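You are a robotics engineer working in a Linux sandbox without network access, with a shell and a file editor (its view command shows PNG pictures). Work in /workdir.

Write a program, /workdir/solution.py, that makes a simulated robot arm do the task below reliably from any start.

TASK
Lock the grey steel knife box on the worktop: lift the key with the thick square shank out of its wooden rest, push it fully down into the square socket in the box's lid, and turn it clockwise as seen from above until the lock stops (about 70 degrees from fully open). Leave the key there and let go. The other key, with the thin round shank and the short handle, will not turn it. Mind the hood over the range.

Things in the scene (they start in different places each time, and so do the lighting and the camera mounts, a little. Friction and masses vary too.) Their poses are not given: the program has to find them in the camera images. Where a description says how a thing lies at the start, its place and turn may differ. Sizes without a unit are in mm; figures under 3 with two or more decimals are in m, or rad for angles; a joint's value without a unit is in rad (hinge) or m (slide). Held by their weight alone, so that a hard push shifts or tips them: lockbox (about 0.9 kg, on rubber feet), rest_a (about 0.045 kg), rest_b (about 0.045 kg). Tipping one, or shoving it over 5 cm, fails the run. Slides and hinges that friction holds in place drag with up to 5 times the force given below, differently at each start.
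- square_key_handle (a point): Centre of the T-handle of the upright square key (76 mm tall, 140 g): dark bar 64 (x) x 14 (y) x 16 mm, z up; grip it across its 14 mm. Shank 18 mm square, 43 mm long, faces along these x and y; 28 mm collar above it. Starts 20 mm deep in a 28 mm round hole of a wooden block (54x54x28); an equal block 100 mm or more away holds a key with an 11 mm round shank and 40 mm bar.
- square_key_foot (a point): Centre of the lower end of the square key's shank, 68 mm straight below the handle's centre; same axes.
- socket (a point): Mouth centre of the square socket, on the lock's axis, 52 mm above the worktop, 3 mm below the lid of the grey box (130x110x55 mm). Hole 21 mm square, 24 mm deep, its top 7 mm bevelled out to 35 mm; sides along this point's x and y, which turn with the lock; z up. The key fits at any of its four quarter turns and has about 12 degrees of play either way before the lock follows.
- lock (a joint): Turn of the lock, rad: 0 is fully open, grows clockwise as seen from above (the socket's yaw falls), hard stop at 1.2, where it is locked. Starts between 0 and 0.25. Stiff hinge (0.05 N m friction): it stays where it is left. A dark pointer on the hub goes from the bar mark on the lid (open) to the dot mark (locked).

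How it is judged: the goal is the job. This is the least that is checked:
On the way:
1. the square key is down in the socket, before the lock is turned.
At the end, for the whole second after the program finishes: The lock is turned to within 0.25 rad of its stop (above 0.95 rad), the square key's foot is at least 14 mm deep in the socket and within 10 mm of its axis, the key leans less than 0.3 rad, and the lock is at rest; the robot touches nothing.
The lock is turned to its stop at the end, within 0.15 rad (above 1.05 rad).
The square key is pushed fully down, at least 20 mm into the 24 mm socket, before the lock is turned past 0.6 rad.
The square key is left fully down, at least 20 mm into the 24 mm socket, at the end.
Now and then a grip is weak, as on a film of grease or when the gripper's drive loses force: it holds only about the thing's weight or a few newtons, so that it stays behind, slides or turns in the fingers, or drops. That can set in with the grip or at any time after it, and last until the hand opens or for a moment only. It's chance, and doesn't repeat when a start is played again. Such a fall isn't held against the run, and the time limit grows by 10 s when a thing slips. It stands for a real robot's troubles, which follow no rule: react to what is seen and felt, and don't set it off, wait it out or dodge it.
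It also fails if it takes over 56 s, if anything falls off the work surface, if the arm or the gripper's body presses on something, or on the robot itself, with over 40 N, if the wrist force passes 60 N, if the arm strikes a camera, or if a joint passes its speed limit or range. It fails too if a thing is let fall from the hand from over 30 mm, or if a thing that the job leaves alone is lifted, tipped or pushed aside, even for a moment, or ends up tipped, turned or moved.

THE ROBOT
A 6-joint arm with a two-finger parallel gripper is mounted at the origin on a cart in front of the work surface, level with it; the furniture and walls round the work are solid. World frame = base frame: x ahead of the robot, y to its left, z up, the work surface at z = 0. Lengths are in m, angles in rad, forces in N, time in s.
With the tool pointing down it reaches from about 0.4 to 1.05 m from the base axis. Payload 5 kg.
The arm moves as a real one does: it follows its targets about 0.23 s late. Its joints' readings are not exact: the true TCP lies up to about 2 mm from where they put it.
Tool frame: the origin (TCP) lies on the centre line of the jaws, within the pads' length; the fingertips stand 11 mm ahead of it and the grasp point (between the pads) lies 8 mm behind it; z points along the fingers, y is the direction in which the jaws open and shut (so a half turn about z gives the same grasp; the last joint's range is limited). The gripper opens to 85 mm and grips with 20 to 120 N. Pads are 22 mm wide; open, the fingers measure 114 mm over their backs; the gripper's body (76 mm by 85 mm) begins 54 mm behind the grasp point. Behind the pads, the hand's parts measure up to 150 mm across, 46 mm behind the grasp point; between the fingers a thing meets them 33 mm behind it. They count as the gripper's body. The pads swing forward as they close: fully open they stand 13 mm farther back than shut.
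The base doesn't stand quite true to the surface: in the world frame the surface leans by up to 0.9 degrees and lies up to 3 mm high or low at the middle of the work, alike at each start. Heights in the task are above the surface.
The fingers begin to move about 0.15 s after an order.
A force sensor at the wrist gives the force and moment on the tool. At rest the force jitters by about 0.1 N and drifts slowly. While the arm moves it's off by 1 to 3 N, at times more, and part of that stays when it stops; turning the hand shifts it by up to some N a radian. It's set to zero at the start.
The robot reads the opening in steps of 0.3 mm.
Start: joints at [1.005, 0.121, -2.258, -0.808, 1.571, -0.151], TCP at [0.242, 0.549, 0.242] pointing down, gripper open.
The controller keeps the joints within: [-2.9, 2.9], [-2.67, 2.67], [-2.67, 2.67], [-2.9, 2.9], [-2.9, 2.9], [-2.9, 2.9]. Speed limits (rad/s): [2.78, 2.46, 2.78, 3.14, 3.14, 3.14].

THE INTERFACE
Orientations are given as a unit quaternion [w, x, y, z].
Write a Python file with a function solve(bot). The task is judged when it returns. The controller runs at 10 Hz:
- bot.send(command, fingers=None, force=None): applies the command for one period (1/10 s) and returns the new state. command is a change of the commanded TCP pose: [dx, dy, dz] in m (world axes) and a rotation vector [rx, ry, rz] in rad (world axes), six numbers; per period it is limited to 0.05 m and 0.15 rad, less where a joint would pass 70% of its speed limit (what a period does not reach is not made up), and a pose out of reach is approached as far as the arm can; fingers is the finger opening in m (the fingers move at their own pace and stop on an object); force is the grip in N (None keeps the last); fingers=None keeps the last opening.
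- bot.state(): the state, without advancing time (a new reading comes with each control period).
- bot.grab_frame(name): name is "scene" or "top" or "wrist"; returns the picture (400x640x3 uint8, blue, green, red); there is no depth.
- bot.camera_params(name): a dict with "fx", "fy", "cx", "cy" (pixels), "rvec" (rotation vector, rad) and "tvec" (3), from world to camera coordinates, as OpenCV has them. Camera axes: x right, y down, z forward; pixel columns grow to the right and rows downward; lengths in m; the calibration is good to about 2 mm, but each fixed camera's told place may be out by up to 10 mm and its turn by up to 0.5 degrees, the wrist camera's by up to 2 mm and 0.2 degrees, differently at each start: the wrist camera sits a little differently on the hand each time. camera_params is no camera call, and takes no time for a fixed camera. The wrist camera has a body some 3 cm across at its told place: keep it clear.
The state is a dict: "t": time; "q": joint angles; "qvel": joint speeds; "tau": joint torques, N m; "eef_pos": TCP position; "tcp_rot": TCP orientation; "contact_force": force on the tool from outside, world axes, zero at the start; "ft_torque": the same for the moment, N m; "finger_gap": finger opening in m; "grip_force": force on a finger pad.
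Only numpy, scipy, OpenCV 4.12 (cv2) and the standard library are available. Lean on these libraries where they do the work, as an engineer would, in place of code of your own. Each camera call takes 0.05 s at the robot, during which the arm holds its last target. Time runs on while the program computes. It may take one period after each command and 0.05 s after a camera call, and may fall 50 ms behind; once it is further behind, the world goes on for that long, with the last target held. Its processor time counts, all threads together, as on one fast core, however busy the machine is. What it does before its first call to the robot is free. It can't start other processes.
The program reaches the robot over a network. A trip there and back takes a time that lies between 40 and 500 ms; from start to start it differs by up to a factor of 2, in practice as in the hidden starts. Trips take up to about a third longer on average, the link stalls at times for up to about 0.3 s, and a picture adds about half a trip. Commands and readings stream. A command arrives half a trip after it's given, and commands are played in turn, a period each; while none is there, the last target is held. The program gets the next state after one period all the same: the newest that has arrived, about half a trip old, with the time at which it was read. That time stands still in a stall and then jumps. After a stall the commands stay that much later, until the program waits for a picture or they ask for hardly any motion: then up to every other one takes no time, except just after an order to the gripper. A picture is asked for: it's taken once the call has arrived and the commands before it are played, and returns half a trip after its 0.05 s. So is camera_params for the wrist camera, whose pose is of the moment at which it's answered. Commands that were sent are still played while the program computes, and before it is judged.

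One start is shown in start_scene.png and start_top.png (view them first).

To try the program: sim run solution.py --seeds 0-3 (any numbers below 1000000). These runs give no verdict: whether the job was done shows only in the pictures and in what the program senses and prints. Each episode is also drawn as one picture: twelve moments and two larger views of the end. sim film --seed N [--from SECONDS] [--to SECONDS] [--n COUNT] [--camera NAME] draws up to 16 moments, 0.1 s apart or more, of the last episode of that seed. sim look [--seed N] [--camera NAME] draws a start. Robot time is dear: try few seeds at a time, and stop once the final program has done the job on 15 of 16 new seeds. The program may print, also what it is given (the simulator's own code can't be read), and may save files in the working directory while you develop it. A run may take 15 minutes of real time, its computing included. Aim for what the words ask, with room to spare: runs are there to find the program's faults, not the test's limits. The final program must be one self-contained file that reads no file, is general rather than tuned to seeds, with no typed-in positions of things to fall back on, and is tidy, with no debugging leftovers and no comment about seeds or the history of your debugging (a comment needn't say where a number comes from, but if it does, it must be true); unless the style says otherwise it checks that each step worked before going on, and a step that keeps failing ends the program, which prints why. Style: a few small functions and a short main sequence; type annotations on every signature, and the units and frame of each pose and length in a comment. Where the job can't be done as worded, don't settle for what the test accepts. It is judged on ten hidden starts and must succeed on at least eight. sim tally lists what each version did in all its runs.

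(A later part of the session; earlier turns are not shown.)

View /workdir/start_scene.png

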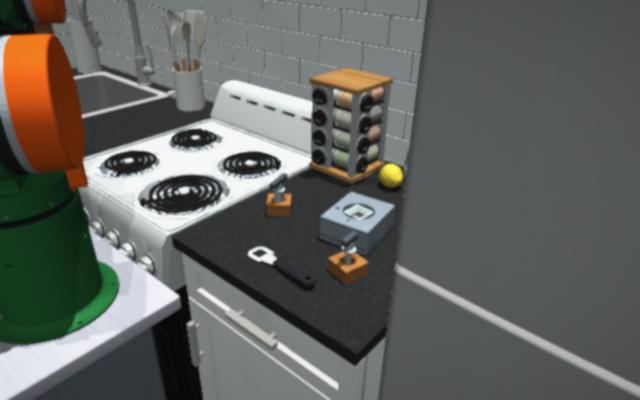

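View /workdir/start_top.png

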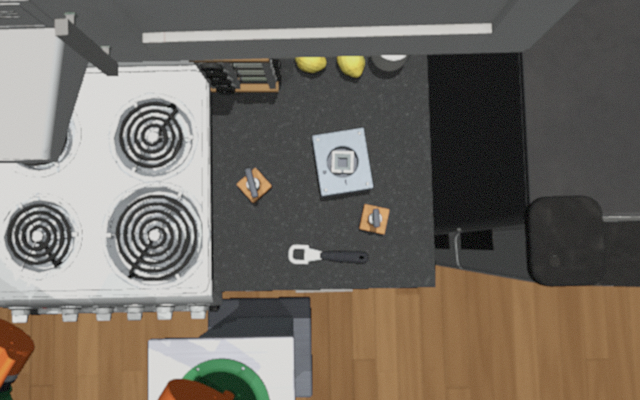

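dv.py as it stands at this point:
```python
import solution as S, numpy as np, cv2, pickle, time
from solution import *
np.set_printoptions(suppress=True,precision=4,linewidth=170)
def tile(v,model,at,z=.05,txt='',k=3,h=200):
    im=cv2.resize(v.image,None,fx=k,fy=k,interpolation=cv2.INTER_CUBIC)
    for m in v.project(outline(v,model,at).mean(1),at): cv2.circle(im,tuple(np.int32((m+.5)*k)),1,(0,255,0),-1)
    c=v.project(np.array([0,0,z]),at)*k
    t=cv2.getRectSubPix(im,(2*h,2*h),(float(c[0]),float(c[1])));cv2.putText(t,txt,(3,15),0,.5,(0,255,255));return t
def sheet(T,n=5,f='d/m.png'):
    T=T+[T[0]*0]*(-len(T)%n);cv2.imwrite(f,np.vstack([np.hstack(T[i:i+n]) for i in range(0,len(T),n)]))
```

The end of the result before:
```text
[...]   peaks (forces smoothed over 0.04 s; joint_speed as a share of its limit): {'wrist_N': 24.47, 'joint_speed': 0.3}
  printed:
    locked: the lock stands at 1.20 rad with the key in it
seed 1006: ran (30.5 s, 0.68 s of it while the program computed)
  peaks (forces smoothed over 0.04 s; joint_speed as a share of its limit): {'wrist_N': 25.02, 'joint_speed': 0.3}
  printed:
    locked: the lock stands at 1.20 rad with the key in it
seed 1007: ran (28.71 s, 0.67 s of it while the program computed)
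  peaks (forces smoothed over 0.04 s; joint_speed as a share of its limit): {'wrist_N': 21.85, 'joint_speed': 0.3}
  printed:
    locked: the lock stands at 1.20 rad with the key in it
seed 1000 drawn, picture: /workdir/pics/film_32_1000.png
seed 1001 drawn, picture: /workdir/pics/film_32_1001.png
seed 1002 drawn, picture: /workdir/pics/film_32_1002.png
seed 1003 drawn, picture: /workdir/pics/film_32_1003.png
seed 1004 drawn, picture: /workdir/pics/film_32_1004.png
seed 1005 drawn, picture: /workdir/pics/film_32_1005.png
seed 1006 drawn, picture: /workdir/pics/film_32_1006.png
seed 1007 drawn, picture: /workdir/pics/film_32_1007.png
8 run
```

```bash
cd /workdir; sim run solution.py --seeds 1008-1015 | grep -v drawn; sim tally | tail -2; python -c "
import cv2,numpy as np,glob
T=[]
for s in range(1000,1016):
    im=cv2.imread(glob.glob(f'pics/film_*_{s}.png')[0])[675:,:600];im=cv2.resize(im,(480,360),interpolation=cv2.INTER_AREA);cv2.putText(im,str(s),(5,40),0,.7,(0,255,255),2);T.append(im)
cv2.imwrite('d/m.png',np.vstack([np.hstack(T[i:i+4]) for i in range(0,16,4)]))"
```

View /workdir/d/m.png

View /workdir/pics/film_32_1004.png

```text
seed 1008: stopped at 6.66 s: the arm or the gripper's body pressed on something with over 40 N (gripper body on fridge_c1) (6.66 s, 0.38 s of it while the program computed)
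  peaks (forces smoothed over 0.04 s; joint_speed as a share of its limit): {'wrist_N': 43.8, 'joint_speed': 0.3}
seed 1009: ran (30.73 s, 0.66 s of it while the program computed)
  peaks (forces smoothed over 0.04 s; joint_speed as a share of its limit): {'wrist_N': 18.73, 'joint_speed': 0.36}
  printed:
    locked: the lock stands at 1.21 rad with the key in it
seed 1010: ran (27.83 s, 0.66 s of it while the program computed)
  peaks (forces smoothed over 0.04 s; joint_speed as a share of its limit): {'wrist_N': 22.6, 'joint_speed': 0.3}
  printed:
    locked: the lock stands at 1.19 rad with the key in it
seed 1011: stopped at 6.86 s: the arm or the gripper's body pressed on something with over 40 N (gripper body on fridge_c1) (6.86 s, 0.41 s of it while the program computed)
  peaks (forces smoothed over 0.04 s; joint_speed as a share of its limit): {'wrist_N': 43.25, 'joint_speed': 0.3}
seed 1012: ran (30.27 s, 0.72 s of it while the program computed)
  peaks (forces smoothed over 0.04 s; joint_speed as a share of its limit): {'wrist_N': 26.13, 'joint_speed': 0.3}
  printed:
    locked: the lock stands at 1.20 rad with the key in it
seed 1013: ran (28.47 s, 0.71 s of it while the program computed)
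  peaks (forces smoothed over 0.04 s; joint_speed as a share of its limit): {'wrist_N': 16.19, 'joint_speed': 0.3}
  printed:
    locked: the lock stands at 1.20 rad with the key in it
seed 1014: ran (30.57 s, 0.64 s of it while the program computed)
  peaks (forces smoothed over 0.04 s; joint_speed as a share of its limit): {'wrist_N': 21.82, 'joint_speed': 0.3}
  printed:
    locked: the lock stands at 1.20 rad with the key in it
seed 1015: ran (30.27 s, 0.68 s of it while the program computed)
  peaks (forces smoothed over 0.04 s; joint_speed as a share of its limit): {'wrist_N': 27.77, 'joint_speed': 0.3}
  printed:
    locked: the lock stands at 1.19 rad with the key in it
8 run
version 12, dev.py: 4 runs, on seeds 6-7,52-53; peak wrist force 38 N, highest fall 0 mm, largest shift of a thing to be left alone 0 mm
version 13, solution.py as it stands: 16 runs, on seeds 1000-1015; peak wrist force 44 N, highest fall 0 mm, largest shift of a thing to be left alone 0 mm
```

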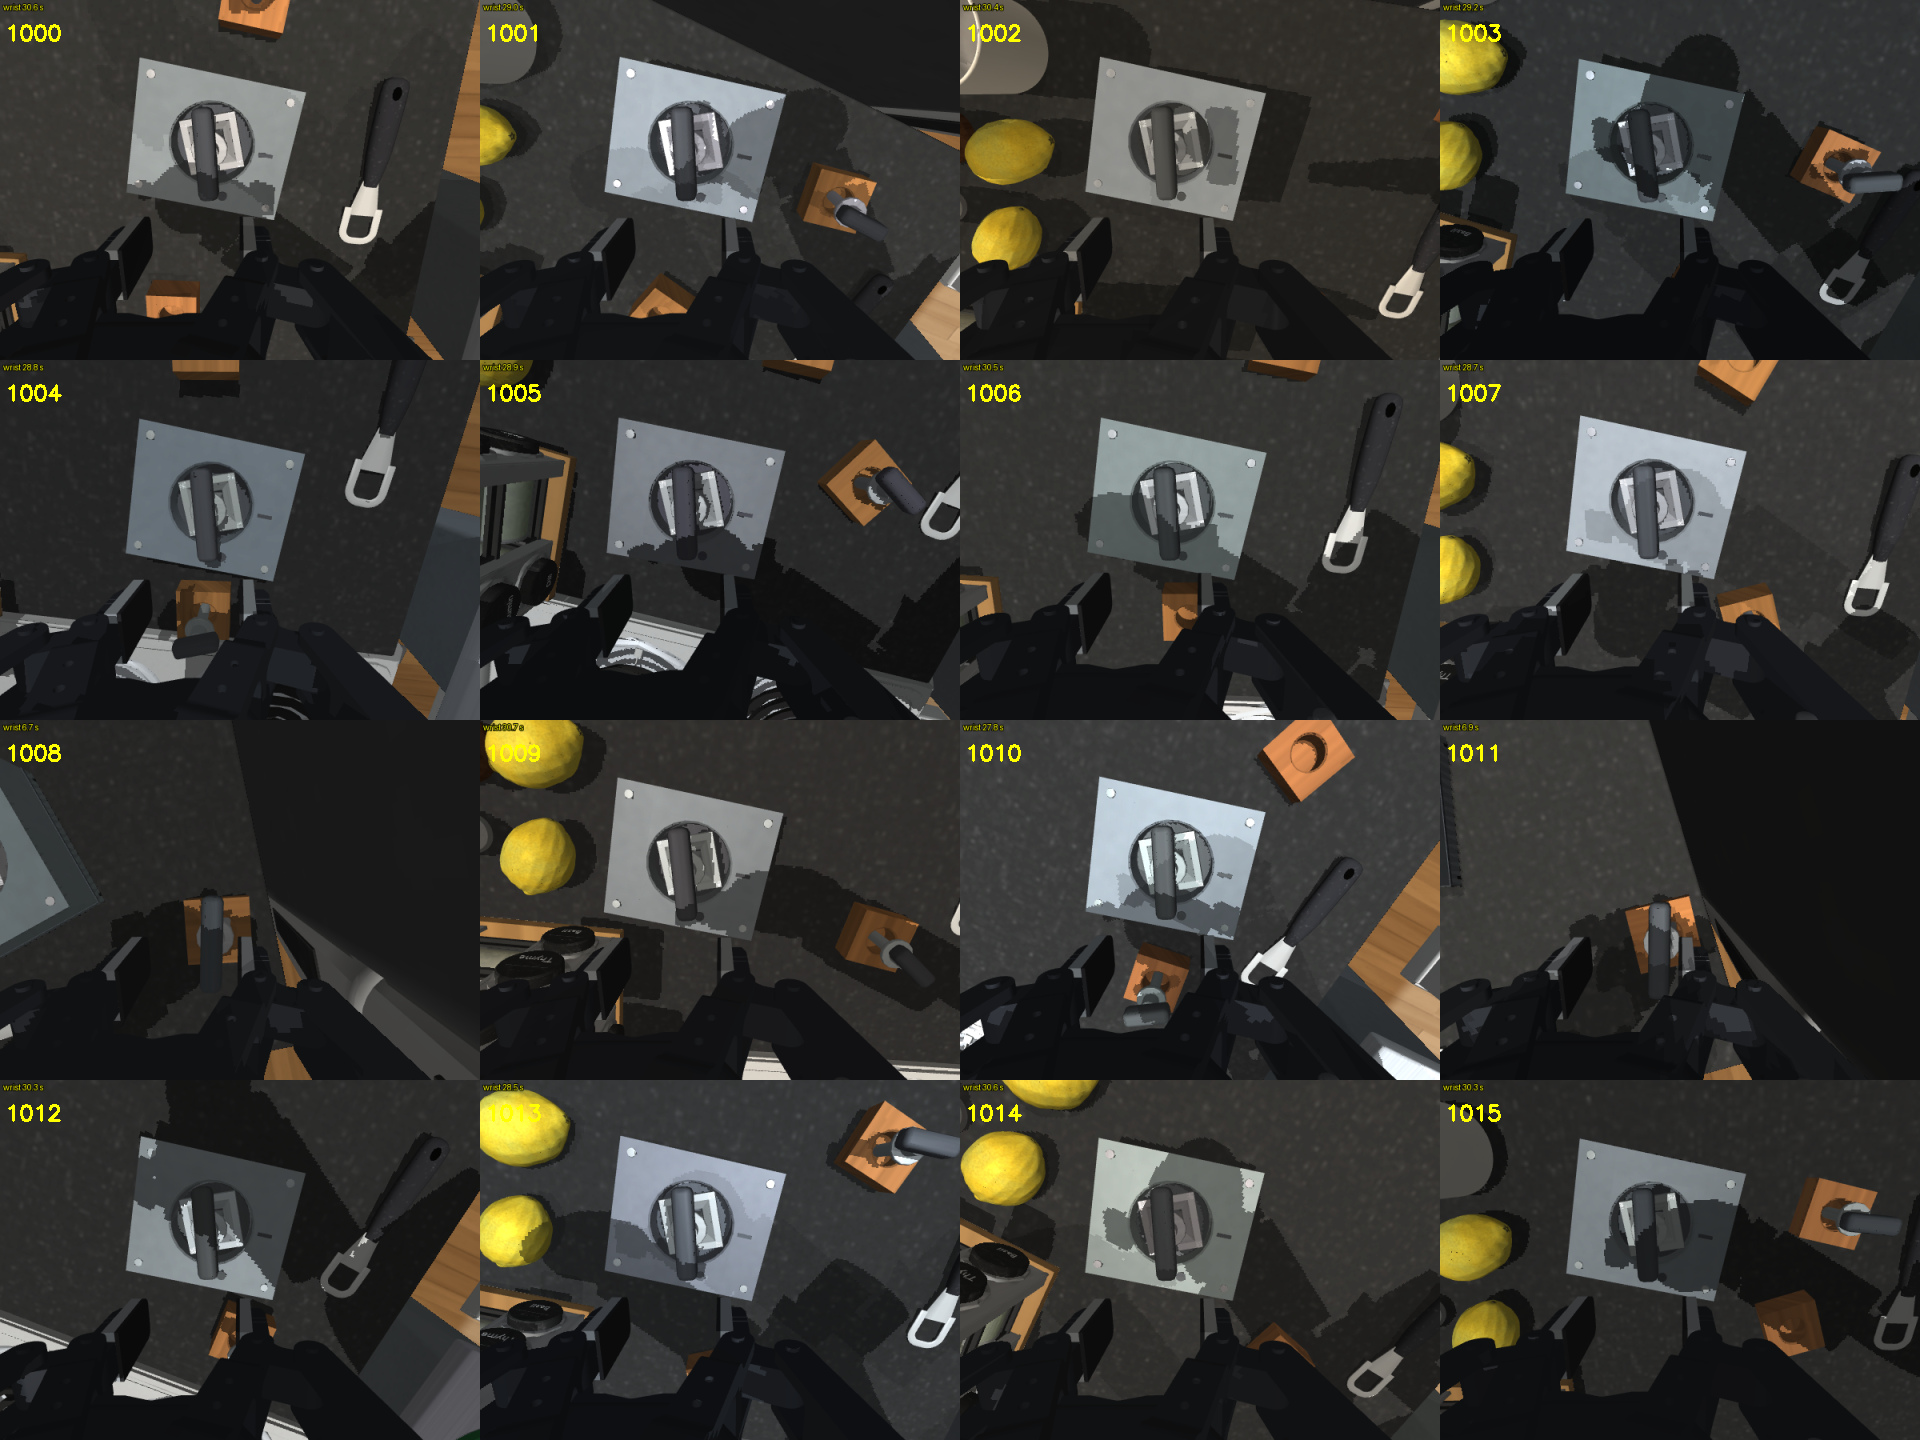

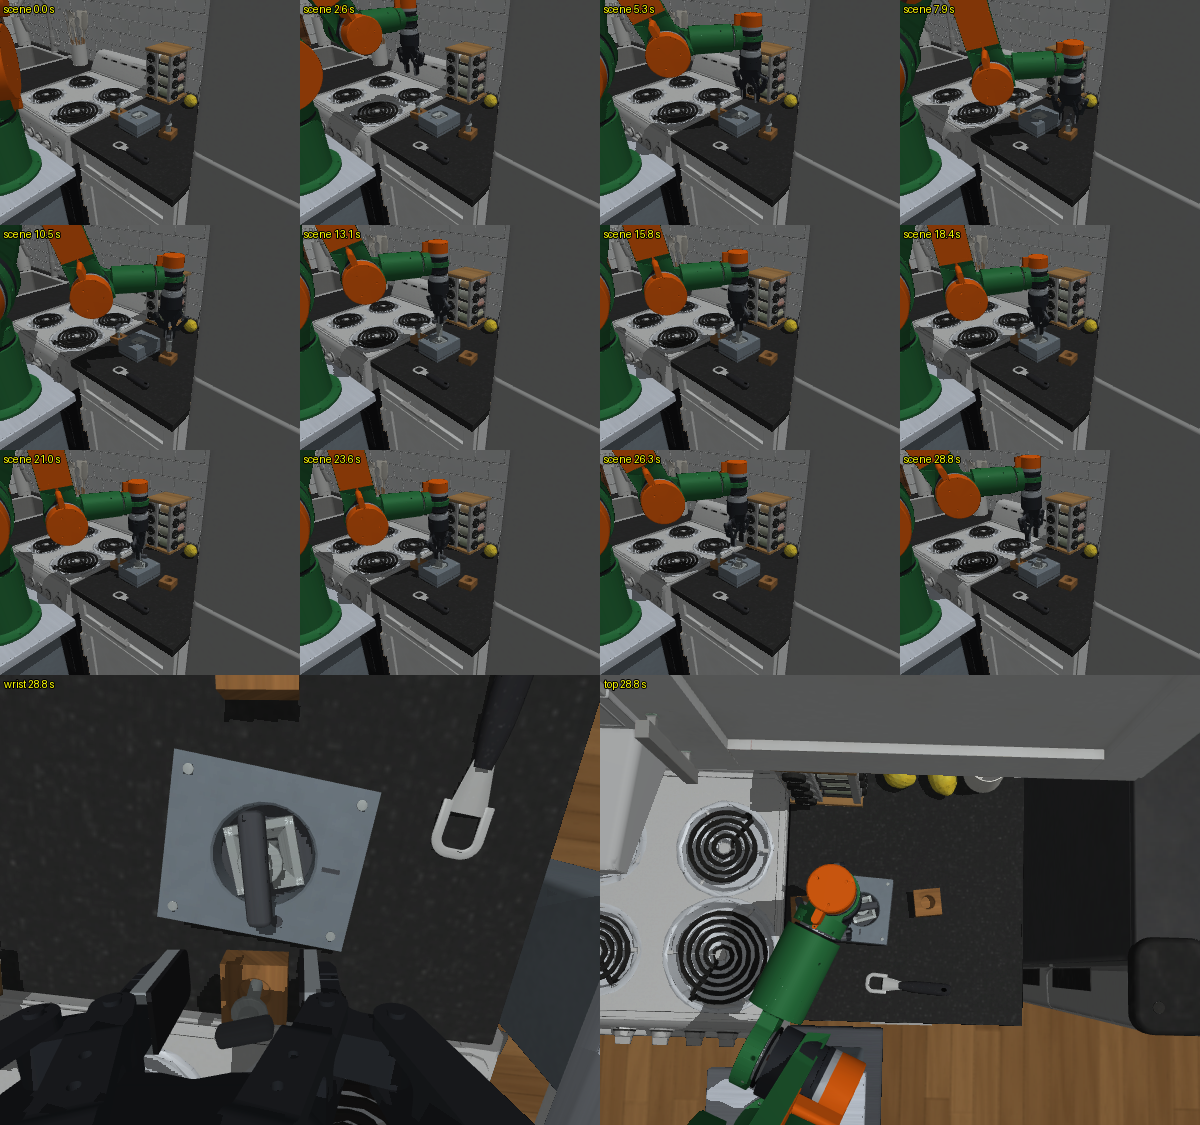

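```bash
cd /workdir; for s in 1008 1011; do f=$(sim look --seed $s --camera top | awk '{print $2}'); mv $f d/top/$s.png; done; for s in $(seq 49 140); do f=$(sim look --seed $s --camera top | awk '{print $2}'); mv $f d/top/$s.png; done; cat > t15.py <<'E'
from dv import *
l,p=pickle.load(open('d/ex1.pkl','rb'));_,ref,c,_=p[1]
sift=cv2.SIFT_create(contrastThreshold=0.02)
m=np.zeros((400,640),np.uint8);m[70:300,70:205]=255;m[235:295,205:435]=255
k0,d0=sift.detectAndCompute(ref,m);R={}
for s in list(range(1,141))+[1008,1011]:
    im=cv2.imread(f'd/top/{s}.png');k,d=sift.detectAndCompute(im,None)
    mm=[a for a,b in cv2.BFMatcher().knnMatch(d0,d,k=2) if a.distance<.8*b.distance]
    A,inl=cv2.estimateAffinePartial2D(np.float32([k[a.trainIdx].pt for a in mm]),np.float32([k0[a.queryIdx].pt for a in mm]),ransacReprojThreshold=2)
    try: lid,key=survey(View(im,np.linalg.inv(np.vstack([A,[0,0,1]]))@projection(c)))
    except GiveUp as e: print(s,e);continue
    off=pose((.004,-.011,-.003));R[s]=(off@lid,off@key)
    lid,key=R[s];h=plan_grasp(key);cl=min(clearance(h),clearance(raised(h,.06)))
    if cl<.0101 or key[1,3]<-.405 or np.hypot(*key[:2,3])<.435: print(s,key[:2,3],round(yaw_of(key),2),'tilt',round(np.arcsin(-h[2,0]),2),round(cl,3))
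pickle.dump(R,open('d/starts.pkl','wb'))
B=np.array([v[0][:2,3] for v in R.values()]);print(B.min(0),B.max(0),np.hypot(*B.T).min())
E
OMP_NUM_THREADS=1 python t15.py
```

```bash
cd /workdir; python -c "
import cv2,numpy as np,glob
cv2.imwrite('d/m.png',cv2.resize(np.vstack([cv2.imread(glob.glob(f'pics/film_*_{s}.png')[0])[675:] for s in (1008,1011)]),None,fx=1.5,fy=1.5))"
```

View /workdir/d/m.png

```text
3 [ 0.4207 -0.0944] -0.64 tilt 0.2 0.015
6 [ 0.4486 -0.421 ] -0.33 tilt -0.0 0.012
7 [ 0.4215 -0.045 ] 1.0 tilt 0.4 0.012
32 [ 0.3474 -0.4142] -0.53 tilt -0.0 0.012
41 [ 0.3683 -0.4206] 0.6 tilt -0.0 0.018
46 [ 0.424  -0.0844] -0.53 tilt 0.2 0.018
63 [ 0.4147 -0.0825] 0.01 tilt 0.25 0.021
64 [ 0.5187 -0.4166] 0.42 tilt -0.0 0.018
72 [ 0.406  -0.1185] 0.39 tilt 0.25 0.01
78 [ 0.4174 -0.0342] 0.46 tilt 0.3 0.021
103 [ 0.3939 -0.4118] -0.31 tilt -0.0 0.021
111 [ 0.5304 -0.4095] -0.25 tilt -0.0 0.022
130 [ 0.3512 -0.4206] -0.61 tilt -0.15 0.013
1008 [ 0.3753 -0.4243] -0.23 tilt -0.2 0.009
1011 [ 0.396  -0.4339] -0.32 tilt -0.2 0.002
[ 0.4655 -0.3726] [ 0.625 -0.092] 0.49291890319648674
```

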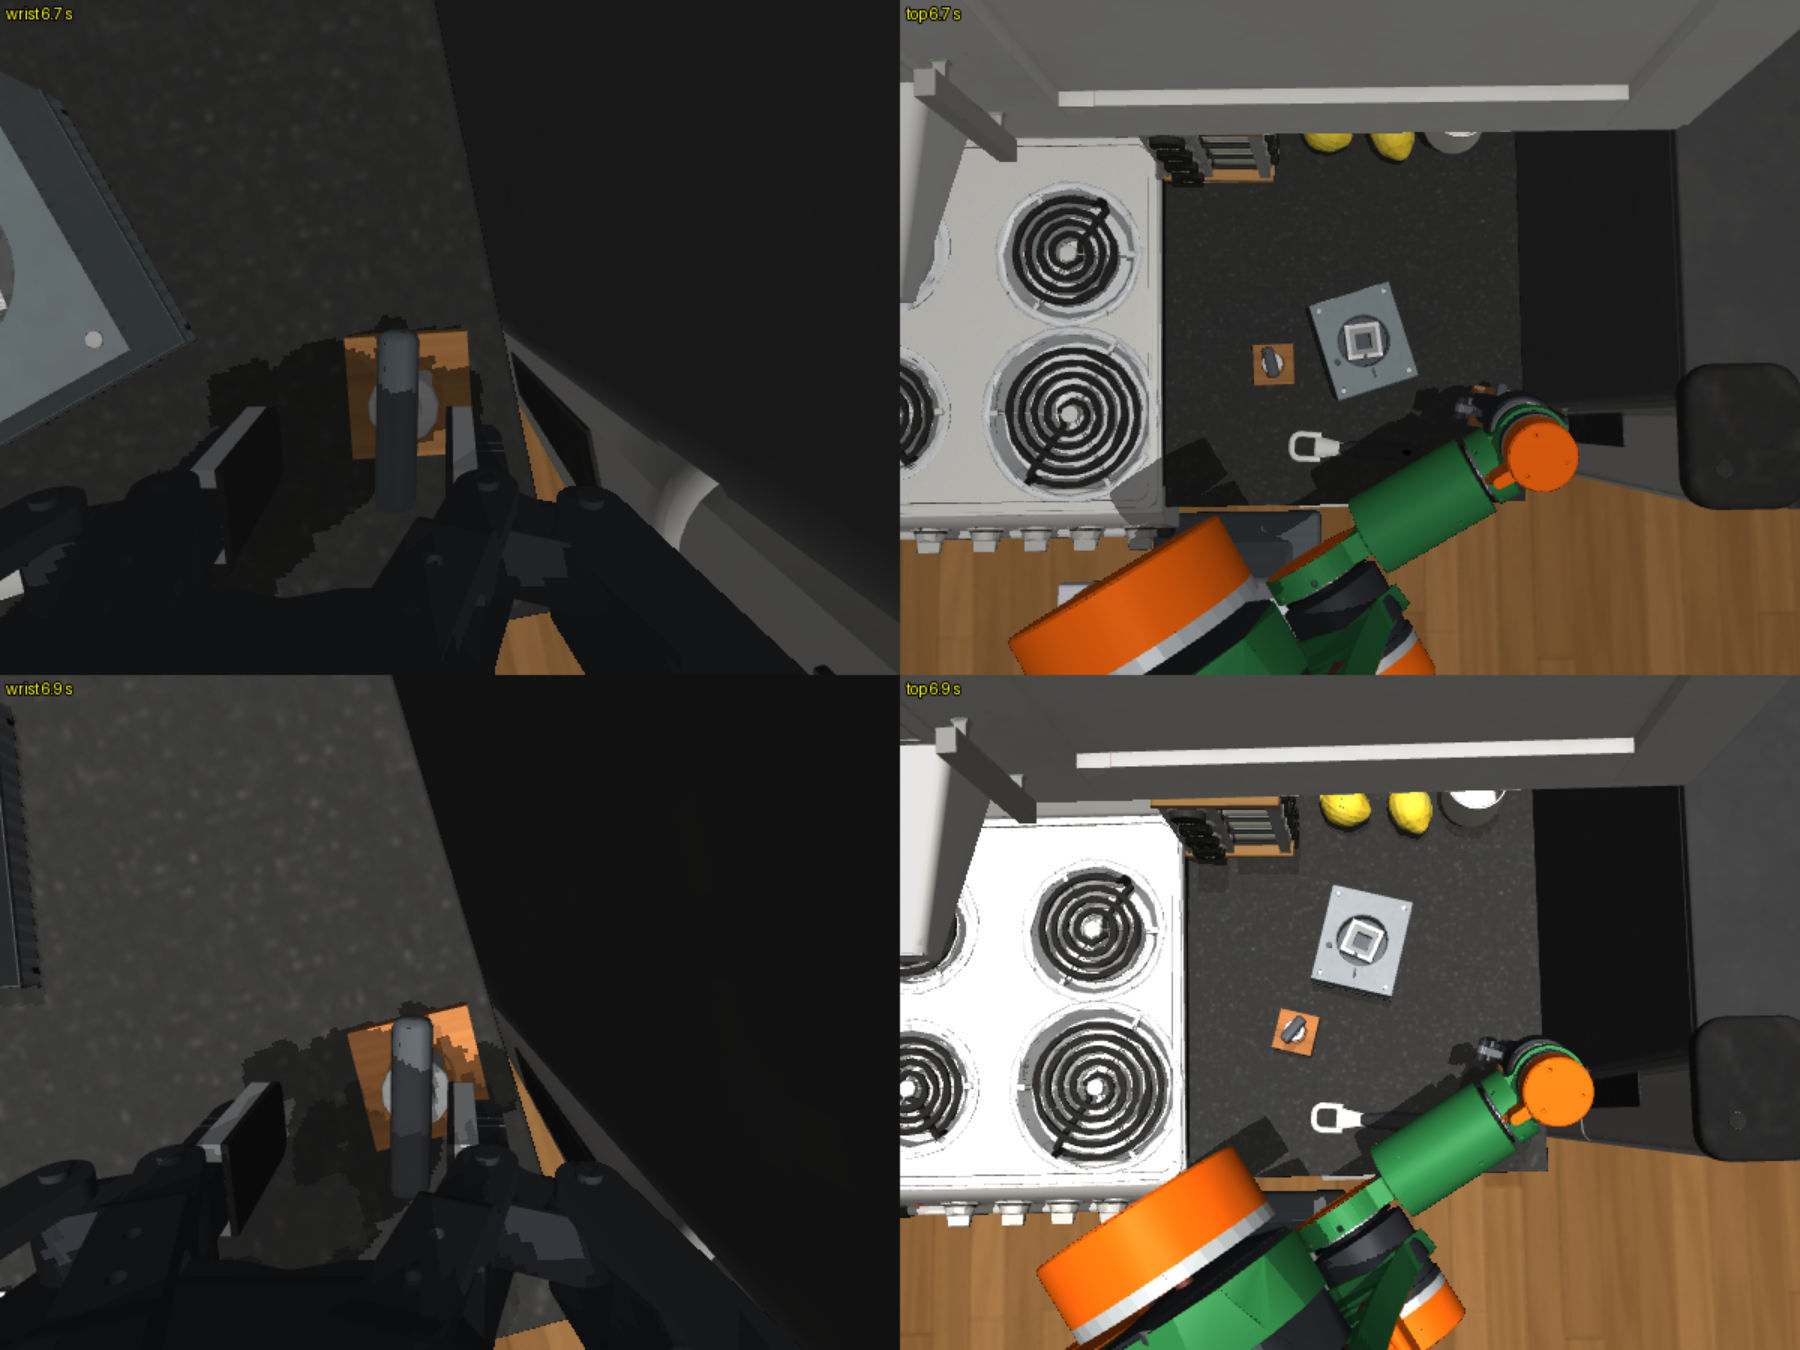

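```bash
cd /workdir; mv d/run_* d/old; cat solution.py harness.txt > dev.py; sim run dev.py --seeds 1008,1011 | grep -v drawn; cat > t16.py <<'E'
from dv import *
import glob
def H(s):
    a=Arm.__new__(Arm);a.state=s;return a.hand
K=np.array([[x,-.073,.054,1] for x in(-.012,.012)])
for f in sorted(glob.glob('d/run_*')):
    L,F=pickle.load(open(f,'rb'));print(f)
    for st,s,g,_ in L[-4:]: h=H(s);print(st,h[:3,3],g[:3,3],round(yaw_of(h),2),round(-h[2,0],2),s['contact_force'].round(1),s['ft_torque'].round(2),(K@h.T)[:,:2].ravel())
for f in sorted(glob.glob('d/old/run_*')):
    L,F=pickle.load(open(f,'rb'));X=[(x,(K@H(x[1]).T)[:,1].min()) for x in L if x[0] in('inspect_rest','grasp')]
    m=min(y for _,y in X)
    if m<-.47: print(f,round(m,4),np.abs([x[1]['contact_force'] for x,_ in X]).max(0))
E
python t16.py
```

```text
seed 1008: stopped at 6.62 s: the arm or the gripper's body pressed on something with over 40 N (gripper body on fridge_c1) (6.62 s, 0.33 s of it while the program computed)
  peaks (forces smoothed over 0.04 s; joint_speed as a share of its limit): {'wrist_N': 45.21, 'joint_speed': 0.3}
  printed:
    5.0 inspect_box [ 0.4683 -0.2542  0.0515] yaw 0.287 lock 0.189
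    scores 0.54 0.58
seed 1011: stopped at 6.76 s: the arm or the gripper's body pressed on something with over 40 N (gripper body on fridge_c1) (6.76 s, 0.34 s of it while the program computed)
  peaks (forces smoothed over 0.04 s; joint_speed as a share of its limit): {'wrist_N': 40.7, 'joint_speed': 0.3}
  printed:
    4.8 inspect_box [ 0.5645 -0.2285  0.0474] yaw -0.259 lock 0.182
    scores 0.57 0.62
2 run
d/run_1799214763_0.99890.pkl
inspect_rest [ 0.4476 -0.3846  0.1384] [ 0.398  -0.4327  0.128 ] -0.23 -0.14 [ 0.1 -1.8 -0.6] [0.01 0.12 0.01] [ 0.412  -0.4514  0.4351 -0.4567]
inspect_rest [ 0.4334 -0.3995  0.1351] [ 0.3958 -0.4346  0.1276] -0.25 -0.16 [ 0.7 -0.2  1.7] [ 0.02  0.14 -0.02] [ 0.3954 -0.4651  0.4184 -0.4711]
inspect_rest [ 0.4207 -0.4121  0.1321] [ 0.3958 -0.4346  0.1276] -0.28 -0.17 [ 0.1  0.1 -0. ] [0.02 0.13 0.01] [ 0.3806 -0.4767  0.4033 -0.4831]
inspect_rest [ 0.4101 -0.4218  0.1297] [ 0.3958 -0.4346  0.1276] -0.29 -0.18 [-0.9 -1.1 -0.3] [ 0.03  0.16 -0.01] [ 0.3683 -0.4856  0.3909 -0.4924]
d/run_1799214763_1.04474.pkl
inspect_rest [ 0.4052 -0.3795  0.1399] [ 0.3819 -0.4228  0.1324] -0.16 -0.14 [ 1.5 -0.9  1.2] [-0.03  0.06 -0.06] [ 0.3745 -0.4487  0.398  -0.4524]
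inspect_rest [ 0.3954 -0.3977  0.1355] [ 0.3799 -0.426   0.1317] -0.18 -0.16 [ 0.8 -2.1  1. ] [-0.02  0.08 -0.02] [ 0.362  -0.466   0.3853 -0.4702]
inspect_rest [ 0.3883 -0.4098  0.1325] [ 0.3799 -0.426   0.1317] -0.2 -0.18 [ 0.9 -1.3  0.3] [-0.04  0.11 -0.04] [ 0.3531 -0.4774  0.3763 -0.4821]
inspect_rest [ 0.3832 -0.4185  0.1307] [ 0.3799 -0.426   0.1317] -0.21 -0.19 [ 0.8 -0.6 -0.3] [-0.01  0.11 -0.04] [ 0.3468 -0.4856  0.3699 -0.4905]
d/old/run_1799214250_0.59452.pkl -0.4952 [1.5002 4.1714 2.2155]
```

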